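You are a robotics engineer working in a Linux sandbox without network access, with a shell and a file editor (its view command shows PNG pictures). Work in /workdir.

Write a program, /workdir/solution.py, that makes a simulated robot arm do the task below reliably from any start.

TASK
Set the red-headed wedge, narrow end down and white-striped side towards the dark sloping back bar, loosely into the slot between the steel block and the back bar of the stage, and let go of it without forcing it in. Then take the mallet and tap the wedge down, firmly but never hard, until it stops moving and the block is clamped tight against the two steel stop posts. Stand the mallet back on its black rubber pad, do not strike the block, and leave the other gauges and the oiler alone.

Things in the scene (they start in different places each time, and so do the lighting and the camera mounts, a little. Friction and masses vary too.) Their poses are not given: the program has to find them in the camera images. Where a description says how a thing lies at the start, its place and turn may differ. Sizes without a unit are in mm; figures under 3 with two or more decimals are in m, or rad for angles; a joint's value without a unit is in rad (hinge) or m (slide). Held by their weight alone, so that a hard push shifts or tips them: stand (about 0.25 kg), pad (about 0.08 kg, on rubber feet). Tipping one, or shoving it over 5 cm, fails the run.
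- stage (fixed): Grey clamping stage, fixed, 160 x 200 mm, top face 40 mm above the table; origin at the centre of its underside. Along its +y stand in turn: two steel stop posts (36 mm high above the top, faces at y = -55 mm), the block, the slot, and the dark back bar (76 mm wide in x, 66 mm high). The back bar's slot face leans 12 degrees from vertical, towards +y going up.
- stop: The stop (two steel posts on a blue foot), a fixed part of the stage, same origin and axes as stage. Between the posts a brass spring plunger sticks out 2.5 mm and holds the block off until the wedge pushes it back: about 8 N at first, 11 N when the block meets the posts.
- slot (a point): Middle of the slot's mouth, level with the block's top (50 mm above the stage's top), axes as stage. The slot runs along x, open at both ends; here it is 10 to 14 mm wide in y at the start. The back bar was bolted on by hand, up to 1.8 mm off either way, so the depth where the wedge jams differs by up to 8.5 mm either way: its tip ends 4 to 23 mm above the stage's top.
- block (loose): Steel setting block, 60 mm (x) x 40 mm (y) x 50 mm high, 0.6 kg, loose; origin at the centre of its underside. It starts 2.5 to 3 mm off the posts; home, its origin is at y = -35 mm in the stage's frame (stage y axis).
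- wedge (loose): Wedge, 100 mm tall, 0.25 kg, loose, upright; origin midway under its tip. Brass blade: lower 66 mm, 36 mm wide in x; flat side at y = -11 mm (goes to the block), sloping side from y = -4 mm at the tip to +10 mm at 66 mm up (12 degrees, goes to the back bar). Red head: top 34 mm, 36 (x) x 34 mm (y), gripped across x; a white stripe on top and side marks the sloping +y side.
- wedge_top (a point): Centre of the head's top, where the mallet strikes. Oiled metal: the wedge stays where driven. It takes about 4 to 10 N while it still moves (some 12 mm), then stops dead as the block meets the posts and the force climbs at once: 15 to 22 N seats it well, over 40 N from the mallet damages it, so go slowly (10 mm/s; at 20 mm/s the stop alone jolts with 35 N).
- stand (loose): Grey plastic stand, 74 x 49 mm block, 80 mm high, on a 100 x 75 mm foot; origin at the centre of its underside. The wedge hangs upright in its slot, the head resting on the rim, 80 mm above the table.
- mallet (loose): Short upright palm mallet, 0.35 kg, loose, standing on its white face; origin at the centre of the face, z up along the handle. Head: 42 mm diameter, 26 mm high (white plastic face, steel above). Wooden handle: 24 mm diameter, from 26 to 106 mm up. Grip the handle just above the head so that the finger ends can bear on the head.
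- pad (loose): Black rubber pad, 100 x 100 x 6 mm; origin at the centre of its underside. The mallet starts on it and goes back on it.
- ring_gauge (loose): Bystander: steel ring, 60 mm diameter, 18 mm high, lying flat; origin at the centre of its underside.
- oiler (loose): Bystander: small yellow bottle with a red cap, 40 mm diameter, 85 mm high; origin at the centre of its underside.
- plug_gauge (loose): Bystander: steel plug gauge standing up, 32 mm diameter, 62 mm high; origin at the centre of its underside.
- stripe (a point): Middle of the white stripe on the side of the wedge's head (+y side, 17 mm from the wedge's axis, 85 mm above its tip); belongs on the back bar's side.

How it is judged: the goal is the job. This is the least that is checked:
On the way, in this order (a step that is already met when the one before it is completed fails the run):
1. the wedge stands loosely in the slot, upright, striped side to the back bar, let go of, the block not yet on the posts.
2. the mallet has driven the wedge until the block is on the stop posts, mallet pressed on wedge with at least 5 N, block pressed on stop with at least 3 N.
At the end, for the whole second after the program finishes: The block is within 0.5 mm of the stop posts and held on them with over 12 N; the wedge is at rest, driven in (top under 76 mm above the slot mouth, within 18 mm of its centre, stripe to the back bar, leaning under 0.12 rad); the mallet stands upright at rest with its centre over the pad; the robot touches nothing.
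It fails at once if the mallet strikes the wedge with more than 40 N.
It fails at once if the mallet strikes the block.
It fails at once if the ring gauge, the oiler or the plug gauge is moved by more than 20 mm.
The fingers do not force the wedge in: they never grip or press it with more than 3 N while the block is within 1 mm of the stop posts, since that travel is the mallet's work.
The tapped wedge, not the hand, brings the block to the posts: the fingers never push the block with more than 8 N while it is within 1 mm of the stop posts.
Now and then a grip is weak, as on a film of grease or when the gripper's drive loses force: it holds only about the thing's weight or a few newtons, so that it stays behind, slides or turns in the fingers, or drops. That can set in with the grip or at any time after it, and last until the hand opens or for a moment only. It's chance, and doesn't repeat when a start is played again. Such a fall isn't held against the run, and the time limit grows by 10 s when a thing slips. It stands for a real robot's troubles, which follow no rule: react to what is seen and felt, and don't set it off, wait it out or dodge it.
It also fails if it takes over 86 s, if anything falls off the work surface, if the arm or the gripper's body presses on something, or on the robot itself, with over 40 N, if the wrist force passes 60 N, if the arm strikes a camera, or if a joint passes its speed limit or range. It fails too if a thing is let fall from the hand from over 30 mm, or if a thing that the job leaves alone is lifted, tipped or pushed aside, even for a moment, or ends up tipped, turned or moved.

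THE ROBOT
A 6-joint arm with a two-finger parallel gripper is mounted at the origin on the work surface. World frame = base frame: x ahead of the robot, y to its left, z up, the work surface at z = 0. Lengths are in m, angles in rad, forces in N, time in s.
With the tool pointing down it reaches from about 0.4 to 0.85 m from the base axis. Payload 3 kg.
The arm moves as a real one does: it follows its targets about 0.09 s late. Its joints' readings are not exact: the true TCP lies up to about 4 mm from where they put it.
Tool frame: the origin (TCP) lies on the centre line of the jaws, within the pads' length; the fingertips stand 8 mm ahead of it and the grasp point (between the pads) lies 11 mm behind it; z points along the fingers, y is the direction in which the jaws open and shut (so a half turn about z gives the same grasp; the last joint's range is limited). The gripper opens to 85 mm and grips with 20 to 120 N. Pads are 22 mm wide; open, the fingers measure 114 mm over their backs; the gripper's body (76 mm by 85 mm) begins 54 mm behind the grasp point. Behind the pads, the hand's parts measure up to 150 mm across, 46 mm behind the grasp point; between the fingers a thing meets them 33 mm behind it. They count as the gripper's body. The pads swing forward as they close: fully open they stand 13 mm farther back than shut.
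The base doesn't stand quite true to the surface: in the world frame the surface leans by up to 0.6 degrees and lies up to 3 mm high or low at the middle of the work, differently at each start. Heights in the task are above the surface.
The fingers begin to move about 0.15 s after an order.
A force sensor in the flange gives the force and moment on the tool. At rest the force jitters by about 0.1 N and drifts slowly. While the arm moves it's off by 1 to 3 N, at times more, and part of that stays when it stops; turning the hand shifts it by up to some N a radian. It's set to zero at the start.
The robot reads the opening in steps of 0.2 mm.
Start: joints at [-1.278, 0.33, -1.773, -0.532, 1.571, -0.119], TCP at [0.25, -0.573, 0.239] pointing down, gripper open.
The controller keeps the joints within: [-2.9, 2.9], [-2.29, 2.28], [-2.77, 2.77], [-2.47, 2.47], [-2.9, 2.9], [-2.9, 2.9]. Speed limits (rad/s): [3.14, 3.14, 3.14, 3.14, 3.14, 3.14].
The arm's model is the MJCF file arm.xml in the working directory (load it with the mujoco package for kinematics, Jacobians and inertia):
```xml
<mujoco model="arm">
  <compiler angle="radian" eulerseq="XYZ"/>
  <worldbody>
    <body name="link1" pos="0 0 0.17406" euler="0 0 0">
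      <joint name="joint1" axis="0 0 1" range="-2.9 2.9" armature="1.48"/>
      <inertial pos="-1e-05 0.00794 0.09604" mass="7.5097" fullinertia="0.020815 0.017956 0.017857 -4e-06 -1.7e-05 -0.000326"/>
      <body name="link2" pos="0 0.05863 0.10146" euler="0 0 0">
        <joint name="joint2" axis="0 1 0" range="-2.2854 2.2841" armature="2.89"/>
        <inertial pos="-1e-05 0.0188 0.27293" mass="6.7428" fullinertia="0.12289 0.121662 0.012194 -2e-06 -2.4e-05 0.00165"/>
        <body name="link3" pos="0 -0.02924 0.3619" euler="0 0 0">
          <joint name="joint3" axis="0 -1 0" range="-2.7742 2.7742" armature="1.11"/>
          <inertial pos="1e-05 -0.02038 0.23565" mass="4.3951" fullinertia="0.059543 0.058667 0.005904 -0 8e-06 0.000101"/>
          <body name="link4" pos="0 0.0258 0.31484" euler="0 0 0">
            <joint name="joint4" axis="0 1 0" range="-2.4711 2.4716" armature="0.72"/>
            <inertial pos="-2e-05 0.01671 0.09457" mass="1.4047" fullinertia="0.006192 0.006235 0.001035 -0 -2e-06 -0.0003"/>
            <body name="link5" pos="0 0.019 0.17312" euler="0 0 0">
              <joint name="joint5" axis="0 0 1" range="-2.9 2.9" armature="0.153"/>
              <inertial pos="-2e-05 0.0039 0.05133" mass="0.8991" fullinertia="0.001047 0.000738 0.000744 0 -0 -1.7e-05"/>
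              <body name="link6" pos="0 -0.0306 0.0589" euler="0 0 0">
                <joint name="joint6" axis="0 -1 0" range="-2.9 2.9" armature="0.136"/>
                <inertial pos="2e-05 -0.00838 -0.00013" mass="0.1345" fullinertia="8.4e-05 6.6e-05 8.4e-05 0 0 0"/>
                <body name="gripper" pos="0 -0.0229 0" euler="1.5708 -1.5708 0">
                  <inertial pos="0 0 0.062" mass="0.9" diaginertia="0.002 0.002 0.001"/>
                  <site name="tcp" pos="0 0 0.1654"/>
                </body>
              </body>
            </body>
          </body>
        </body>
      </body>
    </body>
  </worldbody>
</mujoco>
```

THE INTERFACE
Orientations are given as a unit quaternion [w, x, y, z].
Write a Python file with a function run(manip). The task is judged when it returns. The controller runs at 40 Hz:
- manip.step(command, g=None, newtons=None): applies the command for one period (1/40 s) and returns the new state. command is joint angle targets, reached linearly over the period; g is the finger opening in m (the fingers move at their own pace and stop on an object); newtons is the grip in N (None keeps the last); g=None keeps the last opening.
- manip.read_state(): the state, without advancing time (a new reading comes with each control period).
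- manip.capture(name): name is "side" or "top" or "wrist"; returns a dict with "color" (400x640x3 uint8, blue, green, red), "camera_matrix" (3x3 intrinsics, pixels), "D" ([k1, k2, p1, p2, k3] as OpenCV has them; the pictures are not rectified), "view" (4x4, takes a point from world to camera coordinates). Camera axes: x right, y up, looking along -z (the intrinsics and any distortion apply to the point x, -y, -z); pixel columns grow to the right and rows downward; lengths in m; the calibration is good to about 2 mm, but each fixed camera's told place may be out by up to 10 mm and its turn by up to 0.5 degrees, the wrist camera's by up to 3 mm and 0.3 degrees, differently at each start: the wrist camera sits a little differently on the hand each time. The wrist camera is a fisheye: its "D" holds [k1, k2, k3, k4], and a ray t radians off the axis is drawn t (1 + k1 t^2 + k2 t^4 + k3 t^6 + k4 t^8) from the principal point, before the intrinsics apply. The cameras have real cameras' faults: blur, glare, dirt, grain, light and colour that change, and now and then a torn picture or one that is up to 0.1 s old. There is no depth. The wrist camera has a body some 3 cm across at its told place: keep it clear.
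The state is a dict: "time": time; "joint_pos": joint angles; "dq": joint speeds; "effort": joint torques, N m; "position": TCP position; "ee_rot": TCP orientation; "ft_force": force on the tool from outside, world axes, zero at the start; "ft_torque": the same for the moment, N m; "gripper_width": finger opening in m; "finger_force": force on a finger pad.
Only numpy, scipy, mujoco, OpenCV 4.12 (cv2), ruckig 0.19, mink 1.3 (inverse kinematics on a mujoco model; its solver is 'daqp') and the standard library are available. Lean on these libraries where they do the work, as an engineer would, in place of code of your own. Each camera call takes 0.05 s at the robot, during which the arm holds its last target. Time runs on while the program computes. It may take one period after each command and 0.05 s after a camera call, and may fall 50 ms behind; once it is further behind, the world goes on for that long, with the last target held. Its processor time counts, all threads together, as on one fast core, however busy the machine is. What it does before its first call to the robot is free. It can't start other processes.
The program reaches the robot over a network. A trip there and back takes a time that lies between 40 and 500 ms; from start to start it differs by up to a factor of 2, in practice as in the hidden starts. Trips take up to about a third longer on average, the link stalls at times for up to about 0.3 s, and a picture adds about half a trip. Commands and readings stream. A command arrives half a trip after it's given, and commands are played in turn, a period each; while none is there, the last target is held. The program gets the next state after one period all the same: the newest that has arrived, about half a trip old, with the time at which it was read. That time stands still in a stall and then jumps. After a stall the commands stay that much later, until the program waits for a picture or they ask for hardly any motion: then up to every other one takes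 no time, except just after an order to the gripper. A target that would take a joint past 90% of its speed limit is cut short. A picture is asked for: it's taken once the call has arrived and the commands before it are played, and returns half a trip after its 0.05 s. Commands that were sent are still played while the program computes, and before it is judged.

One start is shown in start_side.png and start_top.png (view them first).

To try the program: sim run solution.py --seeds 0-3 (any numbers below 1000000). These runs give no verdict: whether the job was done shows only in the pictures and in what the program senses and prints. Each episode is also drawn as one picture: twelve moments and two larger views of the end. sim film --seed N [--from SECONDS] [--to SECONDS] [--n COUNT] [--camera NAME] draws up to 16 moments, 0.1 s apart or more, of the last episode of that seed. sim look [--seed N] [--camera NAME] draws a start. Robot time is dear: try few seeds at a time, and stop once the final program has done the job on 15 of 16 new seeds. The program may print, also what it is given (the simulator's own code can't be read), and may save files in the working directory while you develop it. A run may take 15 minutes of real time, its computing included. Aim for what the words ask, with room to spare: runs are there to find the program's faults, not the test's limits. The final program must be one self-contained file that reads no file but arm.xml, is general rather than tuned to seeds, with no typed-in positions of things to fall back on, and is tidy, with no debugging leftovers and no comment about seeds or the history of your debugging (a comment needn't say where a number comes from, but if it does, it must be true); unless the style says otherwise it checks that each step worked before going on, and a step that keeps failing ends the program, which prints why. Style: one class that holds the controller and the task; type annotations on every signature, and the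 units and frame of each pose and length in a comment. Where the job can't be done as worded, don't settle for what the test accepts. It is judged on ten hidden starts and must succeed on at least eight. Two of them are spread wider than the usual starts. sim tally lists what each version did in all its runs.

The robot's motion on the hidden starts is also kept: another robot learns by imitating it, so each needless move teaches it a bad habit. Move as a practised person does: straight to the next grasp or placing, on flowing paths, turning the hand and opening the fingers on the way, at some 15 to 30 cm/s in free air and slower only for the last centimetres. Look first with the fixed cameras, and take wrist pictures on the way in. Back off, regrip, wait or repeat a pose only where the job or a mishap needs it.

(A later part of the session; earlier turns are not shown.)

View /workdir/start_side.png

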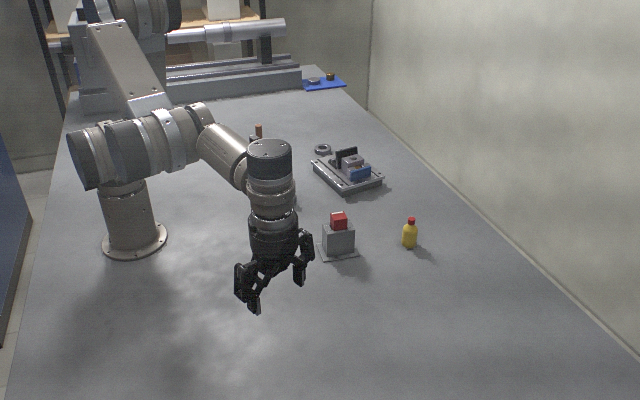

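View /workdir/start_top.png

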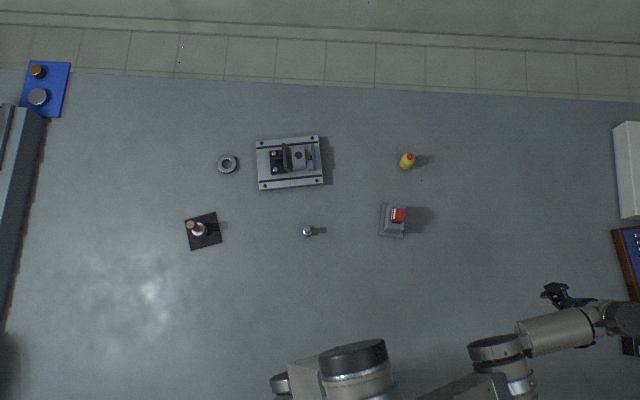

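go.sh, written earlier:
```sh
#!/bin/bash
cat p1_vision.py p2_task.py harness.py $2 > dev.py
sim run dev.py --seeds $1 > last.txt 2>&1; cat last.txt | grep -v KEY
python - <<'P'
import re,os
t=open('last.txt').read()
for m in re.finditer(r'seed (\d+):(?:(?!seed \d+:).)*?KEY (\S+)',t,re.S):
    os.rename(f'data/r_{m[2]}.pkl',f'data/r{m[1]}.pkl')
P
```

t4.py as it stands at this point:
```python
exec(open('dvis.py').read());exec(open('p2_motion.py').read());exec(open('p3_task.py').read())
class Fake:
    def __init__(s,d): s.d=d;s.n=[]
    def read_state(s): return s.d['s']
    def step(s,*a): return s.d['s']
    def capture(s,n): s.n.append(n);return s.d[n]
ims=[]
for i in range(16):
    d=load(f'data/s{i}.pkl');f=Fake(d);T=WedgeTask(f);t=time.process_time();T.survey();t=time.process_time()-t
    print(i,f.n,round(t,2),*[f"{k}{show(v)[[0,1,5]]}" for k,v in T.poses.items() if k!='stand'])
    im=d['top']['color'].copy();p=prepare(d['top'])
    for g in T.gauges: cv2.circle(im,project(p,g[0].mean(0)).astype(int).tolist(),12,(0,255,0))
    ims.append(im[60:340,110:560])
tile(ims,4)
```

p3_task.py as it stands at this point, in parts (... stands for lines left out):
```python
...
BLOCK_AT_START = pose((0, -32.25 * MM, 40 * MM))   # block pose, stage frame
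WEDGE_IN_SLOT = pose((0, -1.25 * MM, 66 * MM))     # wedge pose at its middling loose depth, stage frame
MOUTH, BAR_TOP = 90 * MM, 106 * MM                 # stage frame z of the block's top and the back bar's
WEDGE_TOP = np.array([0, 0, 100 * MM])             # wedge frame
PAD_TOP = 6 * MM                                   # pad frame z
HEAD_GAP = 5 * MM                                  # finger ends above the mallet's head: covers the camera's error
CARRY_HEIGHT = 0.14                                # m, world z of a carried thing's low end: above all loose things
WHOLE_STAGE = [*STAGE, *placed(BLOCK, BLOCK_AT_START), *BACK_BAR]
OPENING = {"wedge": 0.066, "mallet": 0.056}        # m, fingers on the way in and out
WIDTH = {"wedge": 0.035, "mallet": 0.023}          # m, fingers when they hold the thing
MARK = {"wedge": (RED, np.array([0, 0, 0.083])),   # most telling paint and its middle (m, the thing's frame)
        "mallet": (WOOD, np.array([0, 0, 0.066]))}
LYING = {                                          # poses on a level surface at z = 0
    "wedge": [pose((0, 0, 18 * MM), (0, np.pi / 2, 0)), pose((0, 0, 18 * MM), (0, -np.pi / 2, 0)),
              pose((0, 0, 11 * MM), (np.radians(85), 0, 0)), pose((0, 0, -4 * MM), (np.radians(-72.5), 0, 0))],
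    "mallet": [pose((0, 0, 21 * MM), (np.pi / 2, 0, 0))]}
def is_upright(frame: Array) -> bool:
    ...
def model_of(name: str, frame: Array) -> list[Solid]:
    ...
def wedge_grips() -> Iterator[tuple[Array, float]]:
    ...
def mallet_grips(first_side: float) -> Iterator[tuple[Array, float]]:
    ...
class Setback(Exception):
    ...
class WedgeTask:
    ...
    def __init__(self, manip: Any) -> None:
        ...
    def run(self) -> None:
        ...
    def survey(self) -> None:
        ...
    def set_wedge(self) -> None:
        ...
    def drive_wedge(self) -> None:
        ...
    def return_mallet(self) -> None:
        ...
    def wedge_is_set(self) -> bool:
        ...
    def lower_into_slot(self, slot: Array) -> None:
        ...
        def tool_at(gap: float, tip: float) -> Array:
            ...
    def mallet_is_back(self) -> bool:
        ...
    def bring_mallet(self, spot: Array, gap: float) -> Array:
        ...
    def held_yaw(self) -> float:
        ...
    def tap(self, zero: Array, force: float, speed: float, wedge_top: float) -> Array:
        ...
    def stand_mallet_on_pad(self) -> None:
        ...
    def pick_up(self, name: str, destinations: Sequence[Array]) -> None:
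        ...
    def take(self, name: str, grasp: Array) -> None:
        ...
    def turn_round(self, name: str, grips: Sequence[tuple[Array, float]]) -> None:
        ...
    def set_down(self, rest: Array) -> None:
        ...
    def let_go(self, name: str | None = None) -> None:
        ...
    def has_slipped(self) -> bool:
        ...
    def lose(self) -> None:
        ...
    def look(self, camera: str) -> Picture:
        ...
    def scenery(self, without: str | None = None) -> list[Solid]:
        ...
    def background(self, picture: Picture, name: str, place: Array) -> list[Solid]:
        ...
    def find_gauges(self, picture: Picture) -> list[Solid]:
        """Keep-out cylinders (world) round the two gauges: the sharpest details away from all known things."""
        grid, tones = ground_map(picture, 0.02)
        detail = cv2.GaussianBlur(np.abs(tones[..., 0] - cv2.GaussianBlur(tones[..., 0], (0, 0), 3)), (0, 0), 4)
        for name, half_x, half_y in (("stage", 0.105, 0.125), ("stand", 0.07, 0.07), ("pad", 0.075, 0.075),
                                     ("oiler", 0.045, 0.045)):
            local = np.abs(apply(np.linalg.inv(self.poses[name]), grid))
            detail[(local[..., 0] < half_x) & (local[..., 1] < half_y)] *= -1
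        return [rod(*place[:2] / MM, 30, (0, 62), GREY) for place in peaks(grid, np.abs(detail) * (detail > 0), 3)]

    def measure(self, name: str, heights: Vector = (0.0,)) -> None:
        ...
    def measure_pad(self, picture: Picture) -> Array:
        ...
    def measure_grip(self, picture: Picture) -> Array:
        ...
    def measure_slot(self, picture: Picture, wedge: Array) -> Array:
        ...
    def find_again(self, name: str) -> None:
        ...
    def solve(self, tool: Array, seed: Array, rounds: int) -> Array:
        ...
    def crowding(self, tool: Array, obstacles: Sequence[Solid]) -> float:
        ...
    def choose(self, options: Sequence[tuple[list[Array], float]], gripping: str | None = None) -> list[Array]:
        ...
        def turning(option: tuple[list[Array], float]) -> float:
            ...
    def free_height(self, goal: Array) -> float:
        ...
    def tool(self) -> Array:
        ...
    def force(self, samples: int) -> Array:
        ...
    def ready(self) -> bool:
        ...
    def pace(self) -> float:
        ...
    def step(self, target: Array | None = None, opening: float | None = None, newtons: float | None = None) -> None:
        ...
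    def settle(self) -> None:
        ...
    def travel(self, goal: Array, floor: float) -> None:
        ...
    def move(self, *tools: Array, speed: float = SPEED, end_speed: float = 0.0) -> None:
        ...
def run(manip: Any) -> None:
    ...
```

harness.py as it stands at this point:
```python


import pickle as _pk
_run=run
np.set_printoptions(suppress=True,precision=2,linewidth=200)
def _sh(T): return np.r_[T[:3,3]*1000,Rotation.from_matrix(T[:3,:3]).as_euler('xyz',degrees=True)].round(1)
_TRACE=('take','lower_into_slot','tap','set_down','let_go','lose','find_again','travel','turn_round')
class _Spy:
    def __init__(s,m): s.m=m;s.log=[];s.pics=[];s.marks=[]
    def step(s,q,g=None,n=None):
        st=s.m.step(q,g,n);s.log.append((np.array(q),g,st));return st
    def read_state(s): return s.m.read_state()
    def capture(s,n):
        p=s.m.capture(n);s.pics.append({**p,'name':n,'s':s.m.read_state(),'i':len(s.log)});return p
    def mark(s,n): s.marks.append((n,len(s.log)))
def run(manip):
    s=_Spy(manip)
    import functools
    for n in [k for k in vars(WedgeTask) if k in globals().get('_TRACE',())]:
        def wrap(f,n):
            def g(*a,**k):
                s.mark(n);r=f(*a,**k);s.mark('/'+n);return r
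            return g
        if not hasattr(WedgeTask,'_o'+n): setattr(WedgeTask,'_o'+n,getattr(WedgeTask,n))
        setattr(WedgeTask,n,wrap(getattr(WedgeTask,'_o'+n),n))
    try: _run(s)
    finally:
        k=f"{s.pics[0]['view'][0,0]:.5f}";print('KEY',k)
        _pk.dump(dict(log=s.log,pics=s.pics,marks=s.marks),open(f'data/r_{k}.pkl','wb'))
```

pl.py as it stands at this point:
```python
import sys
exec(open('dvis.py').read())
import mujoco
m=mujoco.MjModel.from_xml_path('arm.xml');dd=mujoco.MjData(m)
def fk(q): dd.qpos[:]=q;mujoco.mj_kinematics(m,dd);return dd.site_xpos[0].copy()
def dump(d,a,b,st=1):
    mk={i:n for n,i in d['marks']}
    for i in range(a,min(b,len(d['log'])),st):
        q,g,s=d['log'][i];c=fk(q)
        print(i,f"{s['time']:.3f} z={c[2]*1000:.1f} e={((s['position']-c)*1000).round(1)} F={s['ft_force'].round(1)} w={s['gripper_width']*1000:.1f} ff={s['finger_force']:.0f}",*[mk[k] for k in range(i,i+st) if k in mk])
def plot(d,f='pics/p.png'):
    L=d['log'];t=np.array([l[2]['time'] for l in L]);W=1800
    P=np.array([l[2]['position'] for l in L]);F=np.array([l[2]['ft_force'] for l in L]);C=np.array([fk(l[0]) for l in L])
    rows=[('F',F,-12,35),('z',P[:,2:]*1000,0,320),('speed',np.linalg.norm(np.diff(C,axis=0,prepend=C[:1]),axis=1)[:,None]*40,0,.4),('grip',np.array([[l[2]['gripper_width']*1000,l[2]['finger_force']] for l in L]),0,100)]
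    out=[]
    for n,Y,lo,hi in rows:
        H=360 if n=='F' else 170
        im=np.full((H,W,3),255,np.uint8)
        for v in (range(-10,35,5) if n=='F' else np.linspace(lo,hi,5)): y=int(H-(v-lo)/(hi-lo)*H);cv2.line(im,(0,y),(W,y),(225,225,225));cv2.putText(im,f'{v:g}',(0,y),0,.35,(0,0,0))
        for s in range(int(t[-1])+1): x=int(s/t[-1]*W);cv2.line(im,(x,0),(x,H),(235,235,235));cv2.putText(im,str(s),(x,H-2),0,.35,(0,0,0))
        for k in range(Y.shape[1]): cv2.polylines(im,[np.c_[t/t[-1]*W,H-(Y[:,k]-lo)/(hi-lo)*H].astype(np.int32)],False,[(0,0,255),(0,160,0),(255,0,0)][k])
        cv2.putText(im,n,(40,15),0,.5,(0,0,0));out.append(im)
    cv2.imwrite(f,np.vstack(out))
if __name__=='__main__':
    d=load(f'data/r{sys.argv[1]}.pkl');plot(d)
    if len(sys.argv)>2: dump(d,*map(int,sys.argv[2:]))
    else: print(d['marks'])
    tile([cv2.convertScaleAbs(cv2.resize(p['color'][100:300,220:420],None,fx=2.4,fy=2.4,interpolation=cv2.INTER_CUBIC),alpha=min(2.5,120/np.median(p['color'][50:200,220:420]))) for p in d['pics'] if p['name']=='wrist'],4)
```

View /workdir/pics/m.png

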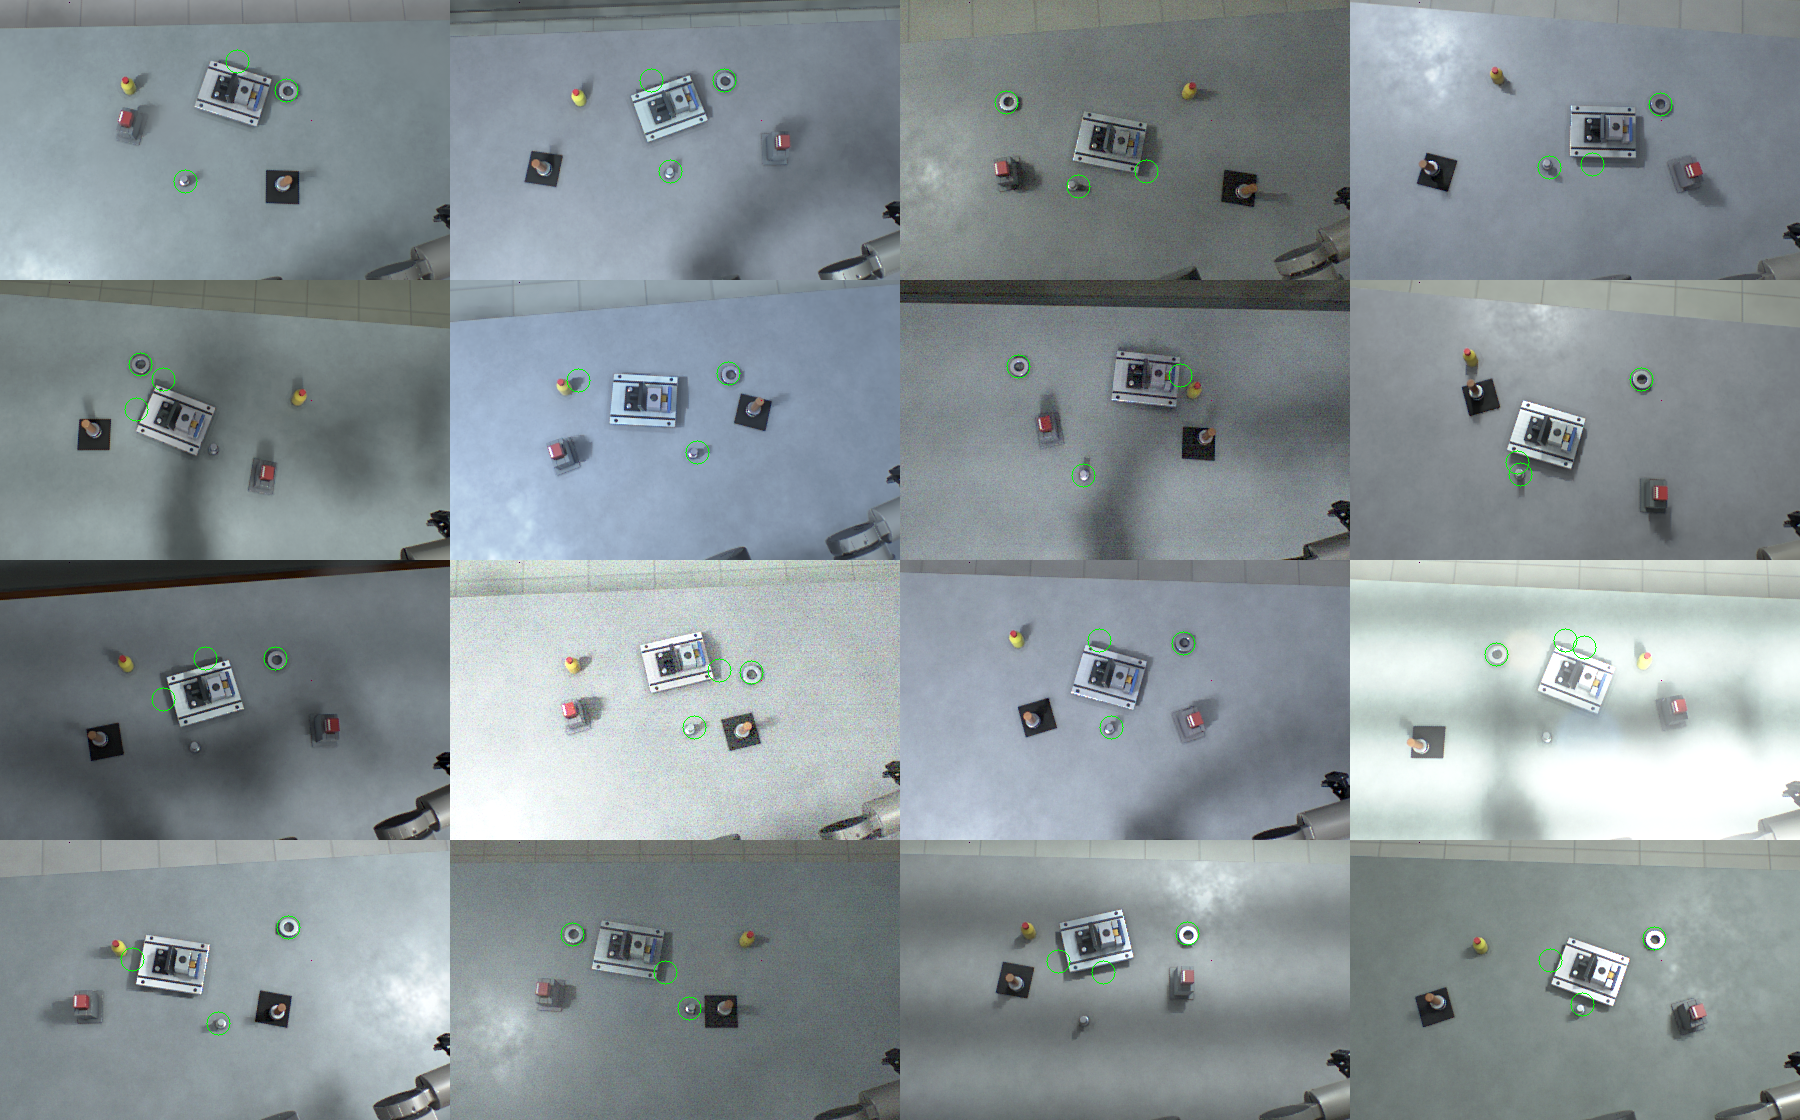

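```bash
cd /workdir; python - <<'E'
s=open('p3_task.py').read()
s=s.replace("detail = cv2.GaussianBlur(np.abs(tones[..., 0] - cv2.GaussianBlur(tones[..., 0], (0, 0), 3)), (0, 0), 4)",
"detail = np.abs(cv2.GaussianBlur(tones[..., 0], (0, 0), 0.8) - cv2.GaussianBlur(tones[..., 0], (0, 0), 2))")
s=s.replace("half_y)] *= -1","half_y)] = 0").replace("peaks(grid, np.abs(detail) * (detail > 0), 3)]","peaks(grid, cv2.GaussianBlur(detail, (0, 0), 4), 2)]")
s=s.replace('("stand", 0.07, 0.07)','("stand", 0.075, 0.075)').replace('("stage", 0.105, 0.125)','("stage", 0.1, 0.12)')
open('p3_task.py','w').write(s)
E
python t4.py >/dev/null; ./go.sh 0-3
```

View /workdir/pics/m.png

```text
seed 0: ran (30.99 s, 0.53 s of it while the program computed)
  peaks (forces smoothed over 0.04 s; joint_speed as a share of its limit): {'wrist_N': 20.82, 'joint_speed': 0.43}
  printed:
    DBG choose 28 10 6.33 [array([   0.,   -0., -104.]), array([   0.,    0., -110.])]
    DBG measure wedge [601.2 226.1  14.7   0.    0.  -14.6] 0.84
    DBG grip wedge [-0.5  0.   1.4 -0.1 -0.   0. ] 0.61 [-0.8 -0.8  4.5  0.  -0.   0. ] 0.61
    DBG slot [695.  -90.1   0.2   0.    0.  -20. ] 0.7 [ -0.1 -31.7  40.    0.    0.   -0. ]
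    DBG insert tip 56.3 give -0.8 [-1.5  -6.56  6.19]
    DBG measure wedge [698.6 -87.7  49.5   0.7  -0.4 -20. ] 0.51
    DBG choose 576 6 4.46 [array([ -39.,   22., -120.]), array([ -39.,   22., -120.])]
    DBG pad [ 406.  -229.4   -2.4    0.    -0.    -4. ] 1.0
    DBG measure mallet [ 412.2 -227.7    3.6   -0.    -0.    -0.2] 0.85
    DBG choose 12 1 0.22 [array([ -39.,   22., -120.])]
    DBG grip mallet [-1.8 -1.9 -0.8  0.3 -0.2 -0. ] 0.8 [-1.8 -2.1 -1.1  0.4 -0.2 -0. ] 0.78
    DBG tap 9.85458202834441 24.85458202834441 23.644838219769014 0.0977479883205179 4.976872471391836
    DBG choose 12 1 0.12 [array([ -39.,   23., -120.])]
    DBG grip mallet [ 1.6  3.   0.9  1.3 -0.8 -0. ] 0.86 [  2.    2.  -10.6   5.7  -3.3  -0.2] 0.66
    DBG pad [ 405.4 -229.6   -2.9    0.    -0.    -4.1] 1.0
    DBG measure mallet [ 411.6 -229.5    3.2   -0.    -0.     0.6] 0.89
    Done: the wedge is driven home and the mallet is back on its pad.
seed 1: ran (29.05 s, 0.42 s of it while the program computed)
  peaks (forces smoothed over 0.04 s; joint_speed as a share of its limit): {'wrist_N': 20.73, 'joint_speed': 0.31}
  printed:
    DBG choose 28 10 6.36 [array([  0.,  -0., -92.]), array([ -0.,   0., -72.])]
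    DBG measure wedge [ 521.1 -363.4   12.2   -0.    -0.    -1.6] 0.53
    DBG grip wedge [ 2.5  0.1 -0.9 -0.5 -0.  -0. ] 0.65 [ 2.9  0.5 -2.1 -0.7 -0.  -0. ] 0.67
    DBG slot [657.1 -39.2   0.2   0.    0.   17.3] 0.89 [  1.  -33.4  40.    0.   -0.    0. ]
    DBG insert tip 60.8 give -0.4 [-1.13 -1.03  4.1 ]
    DBG measure wedge [659.3 -36.5  52.2   0.1  -0.7  15.9] 0.64
    DBG choose 576 7 4.47 [array([-39., -22., -60.]), array([-39., -22., -60.])]
    DBG pad [488.2 354.1  -2.2   0.    0.  -12. ] 1.0
    DBG measure mallet [485.4 347.8   3.8  -0.    0.    0.5] 0.92
    DBG choose 12 1 0.23 [array([-39., -23., -60.])]
    DBG grip mallet [ 2.3  0.7 -2.   0.9  0.5  0. ] 0.82 [ 4.6 -2.3 -5.5  0.3  0.2  0. ] 0.76
    DBG tap 10.524957806860648 25.524957806860648 24.902760728114213 0.1558394588105083 3.1721280042039393
    DBG choose 12 1 0.02 [array([-40., -23., -60.])]
    DBG grip mallet [ 0.5 -0.  -0.6  0.4  0.3  0. ] 0.78 [  9.2 -18.5 -14.8 -12.8  -7.3   0.8] 0.42
    DBG pad [490.4 354.3  -2.6  -0.    0.  -11.9] 0.95
    DBG measure mallet [484.  346.8   3.5  -0.1   0.1   0.8] 0.9
    Done: the wedge is driven home and the mallet is back on its pad.
seed 2: ran (29.52 s, 0.38 s of it while the program computed)
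  peaks (forces smoothed over 0.04 s; joint_speed as a share of its limit): {'wrist_N': 21.19, 'joint_speed': 0.46}
  printed:
    DBG choose 28 10 6.27 [array([  0.,  -0., -87.]), array([   0.,   -0., -107.])]
    DBG measure wedge [477.8 303.2  11.7   0.    0.    5. ] 0.87
    DBG grip wedge [-0.5 -0.3  1.7 -0.2 -0.   0. ] 0.7 [-0.6 -0.1  0.8 -0.3 -0.   0. ] 0.66
    DBG slot [543.  -14.6  -0.6   0.    0.  -17.3] 0.88 [ -2.6 -32.6  40.    0.   -0.    0. ]
    DBG insert tip 58.1 give -0.5 [-0.79 -7.12  6.44]
    DBG measure wedge [548.9  -9.6  40.7   0.9  -0.5 -17.1] 0.46
    DBG choose 576 6 4.47 [array([ -39.,   22., -120.]), array([ -39.,   22., -120.])]
    DBG pad [ 371.5 -393.2   -3.8    0.    -0.   -14.4] 1.0
    DBG measure mallet [ 358.5 -400.6    2.    -0.    -0.     0.1] 0.86
    DBG choose 12 1 0.24 [array([ -39.,   23., -120.])]
    DBG grip mallet [-2.3 -2.8 -2.9 -0.3  0.2 -0. ] 0.7 [-1.3 -2.8 -8.7  2.2 -1.3 -0. ] 0.77
    DBG tap 10.582179629370412 25.582179629370412 23.448383029682105 -0.00422284006232343 -5.219954718640507
    DBG choose 12 1 0.0 [array([ -39.,   22., -120.])]
    DBG grip mallet [ 1.2  2.4 -2.6  1.8 -1.1 -0. ] 0.98 [ 1.4  2.2 -5.5  2.8 -1.6 -0. ] 0.98
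    DBG pad [ 370.8 -393.5   -5.7    0.    -0.   -15.1] 1.0
    DBG measure mallet [ 358.8 -400.5    0.2   -0.    -0.    -0.3] 0.89
    Done: the wedge is driven home and the mallet is back on its pad.
seed 3: ran (28.44 s, 0.43 s of it while the program computed)
  peaks (forces smoothed over 0.04 s; joint_speed as a share of its limit): {'wrist_N': 21.56, 'joint_speed': 0.39}
  printed:
    DBG choose 28 8 5.92 [array([  0.,   0., -69.]), array([ -0.,   0., -87.])]
    DBG measure wedge [ 461.1 -372.9   10.9   -0.     0.    20.1] 0.81
    DBG grip wedge [-0.3 -1.9 -0.6 -0.5 -0.   0. ] 0.76 [-0.3 -0.5 -6.3 -1.  -0.  -0. ] 0.62
    DBG slot [ 568.  -112.6   -0.7    0.     0.     2.7] 0.9 [  2.  -33.2  40.    0.    0.    0. ]
    DBG insert tip 67.1 give -1.3 [-0.57  2.57  2.71]
    DBG measure wedge [ 567.9 -106.3   45.2    0.4    0.6    0.3] 0.46
    DBG choose 576 6 4.45 [array([-45.,  -0., -90.]), array([-45.,  -0., -90.])]
    DBG pad [406.8 382.   -4.    0.   -0.  -10.4] 0.99
    DBG measure mallet [414.2 394.3   1.9  -0.   -0.1   0.6] 0.86
    DBG choose 12 1 0.24 [array([-45.,  -0., -90.])]
    DBG grip mallet [ 0.3 -0.1 -1.7  1.4 -0.   0. ] 0.74 [ 0.9 -0.4 -5.1  2.7  0.   0. ] 0.78
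    DBG tap 10.983921475234133 25.983921475234133 24.62827678523527 0.2513286420811056 -2.8518874288684937
    DBG choose 12 1 0.06 [array([-46.,  -0., -90.])]
    DBG grip mallet [ 0.4  0.2 -1.   0.6 -0.   0. ] 0.74 [ 0.3  0.3 -0.9  0.6 -0.   0. ] 0.74
    DBG pad [407.  381.6  -5.    0.   -0.  -10.4] 1.0
    DBG measure mallet [413.3 392.2   1.   -0.   -0.1   0.3] 0.81
    Done: the wedge is driven home and the mallet is back on its pad.
seed 0 drawn, picture: /workdir/pics/film_24_0.png
seed 1 drawn, picture: /workdir/pics/film_24_1.png
seed 2 drawn, picture: /workdir/pics/film_24_2.png
seed 3 drawn, picture: /workdir/pics/film_24_3.png
4 run
```

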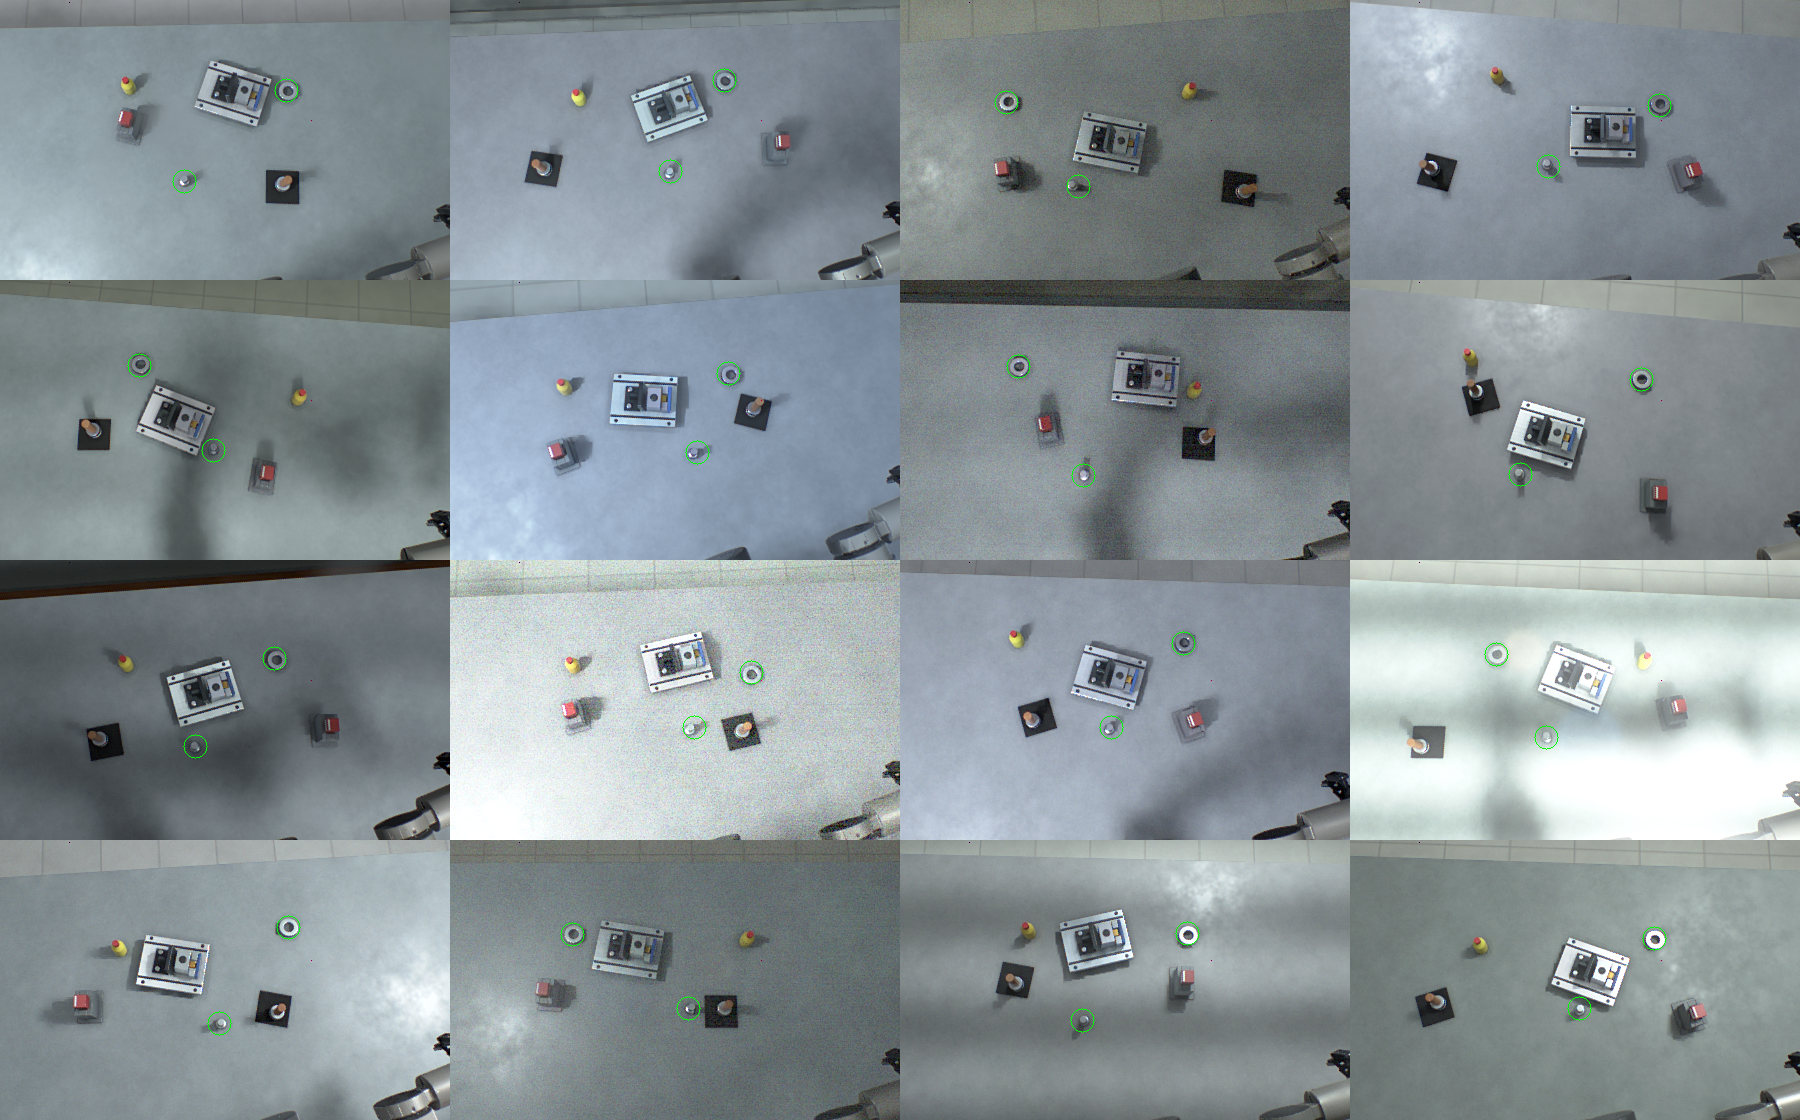

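```bash
cd /workdir; cat > t5.py <<'E'
exec(open('dvis.py').read());exec(open('p2_motion.py').read());exec(open('p3_task.py').read())
inv=np.linalg.inv
def P(p):
    w=prepare(p);s=w['s'];w['tool']=pose(s['position'],Rotation.from_quat(s['ee_rot'],scalar_first=True).as_rotvec());w['hand']=placed(hand_solids(s['gripper_width']),w['tool']);return w
def tool(s): return pose(s['position'],Rotation.from_quat(s['ee_rot'],scalar_first=True).as_rotvec())
G=next(wedge_grips())[0]
if __name__=='__main__':
  ims=[];i2=[]
  for k in range(4):
    d=load(f'data/r{k}.pkl');w=P(d['pics'][2]);H=w['tool']
    W,q=fit(w,UPRIGHT_WEDGE,H@inv(G),(0.003, 0.003, 0.003, 0.005, 0.05, 0.005),w['hand'],H)
    ims.append(draw(w,[(UPRIGHT_WEDGE,W)],apply(W,(0,0,.085)),45,5,w['hand']))
    i=[i for n,i in d['marks'] if n=='/let_go'][0];W2=tool(d['log'][i][2])@inv(H)@W
    w=P(d['pics'][3]);W3,q=fit(w,UPRIGHT_WEDGE,W2,(.01,.01,.003,.04,.04,.1),w['hand']);print(show(W2),show(W3),q)
    i2.append(draw(w,[(UPRIGHT_WEDGE,W2)],apply(W2,(0,0,.09)),25,9,w['hand']))
  tile(ims+i2,4)
E
python t5.py
```

View /workdir/pics/m.png

```text
[695.6 -90.3  57.    0.4  -0.1 -20.1] [698.  -88.   56.5   2.1  -0.9 -19.9] 0.5052631578947369
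[658.  -40.9  61.1  -0.1  -0.1  17.3] [656.8 -35.9  58.3   2.   -0.1  17.5] 0.5957446808510638
[543.2 -16.1  59.3   0.3  -0.1 -17.3] [545.  -12.   56.6   2.2  -0.1 -17.2] 0.4421052631578947
[ 568.4 -114.6   66.4    0.2   -0.1    2.7] [ 568.2 -109.4   63.5    2.7    0.1    3.2] 0.4838709677419355
```

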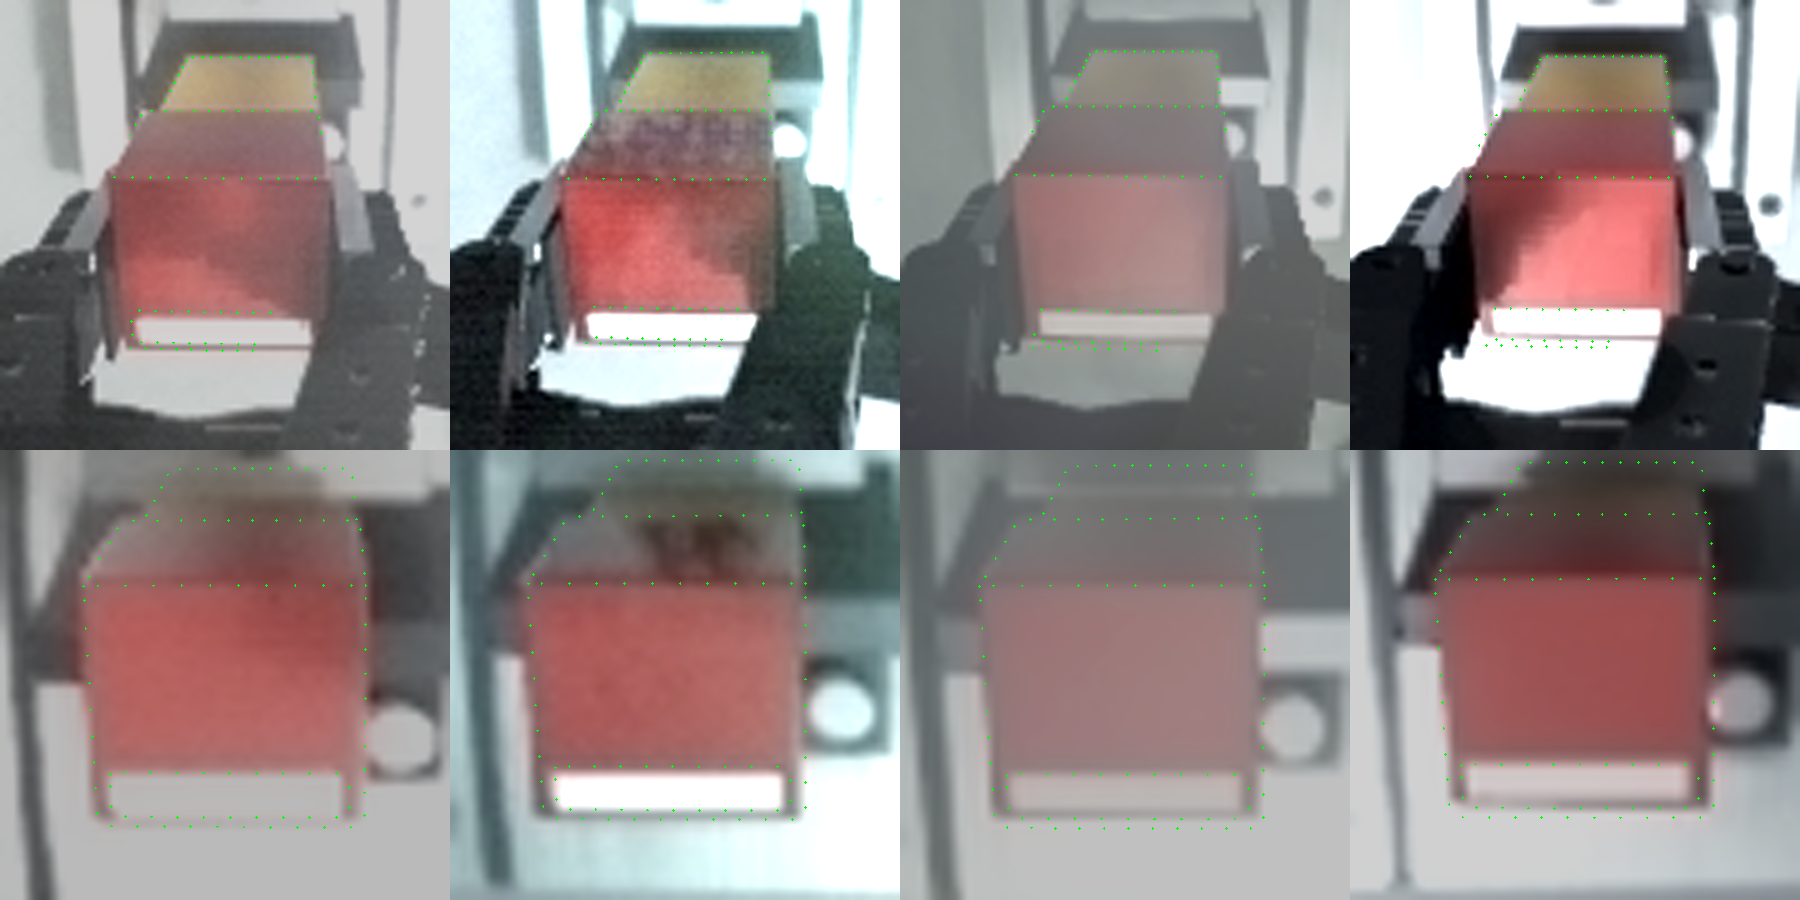

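```bash
cd /workdir; cat > fz.py <<'E'
import sys
src=open('pl.py').read();exec(src[:src.index("if __name__")])
def curves(seeds):
    rows=[]
    for k in seeds:
        d=load(f'data/r{k}.pkl');M=d['marks'];row=[]
        for name,zr,fr in (('lower_into_slot',40,(-10,10)),('tap',24,(-10,30))):
            a=[i for n,i in M if n==name];b=[i for n,i in M if n=='/'+name]
            im=np.full((230,450,3),255,np.uint8)
            if a and b:
                L=d['log'][a[0]:b[-1]+(8 if name!='tap' else 0)];F=np.array([l[2]['ft_force'] for l in L]);F-=F[:4].mean(0);z=np.array([l[2]['position'][2] for l in L])*1000
                x=(zr-2-(z-z.min()))/zr*450
                for v in range(-10,31,5): y=int(230-(v-fr[0])/(fr[1]-fr[0])*230);cv2.line(im,(0,y),(450,y),(225,225,225));cv2.putText(im,str(v),(0,y),0,.35,(0,0,0))
                for v in range(0,zr,2): xx=int((zr-2-v)/zr*450);cv2.line(im,(xx,0),(xx,230),(235,235,235));cv2.putText(im,str(v),(xx,226),0,.3,(0,0,0))
                for c in range(3): cv2.polylines(im,[np.c_[x,230-(F[:,c]-fr[0])/(fr[1]-fr[0])*230].astype(np.int32)],False,[(0,0,255),(0,160,0),(255,0,0)][c])
            cv2.putText(im,f'{k} {name}',(30,14),0,.5,(0,0,0));rows.append(im)
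    tile(rows,4,'pics/p.png')
curves(sys.argv[1:])
E
python fz.py 0 1 2 3
```

View /workdir/pics/p.png

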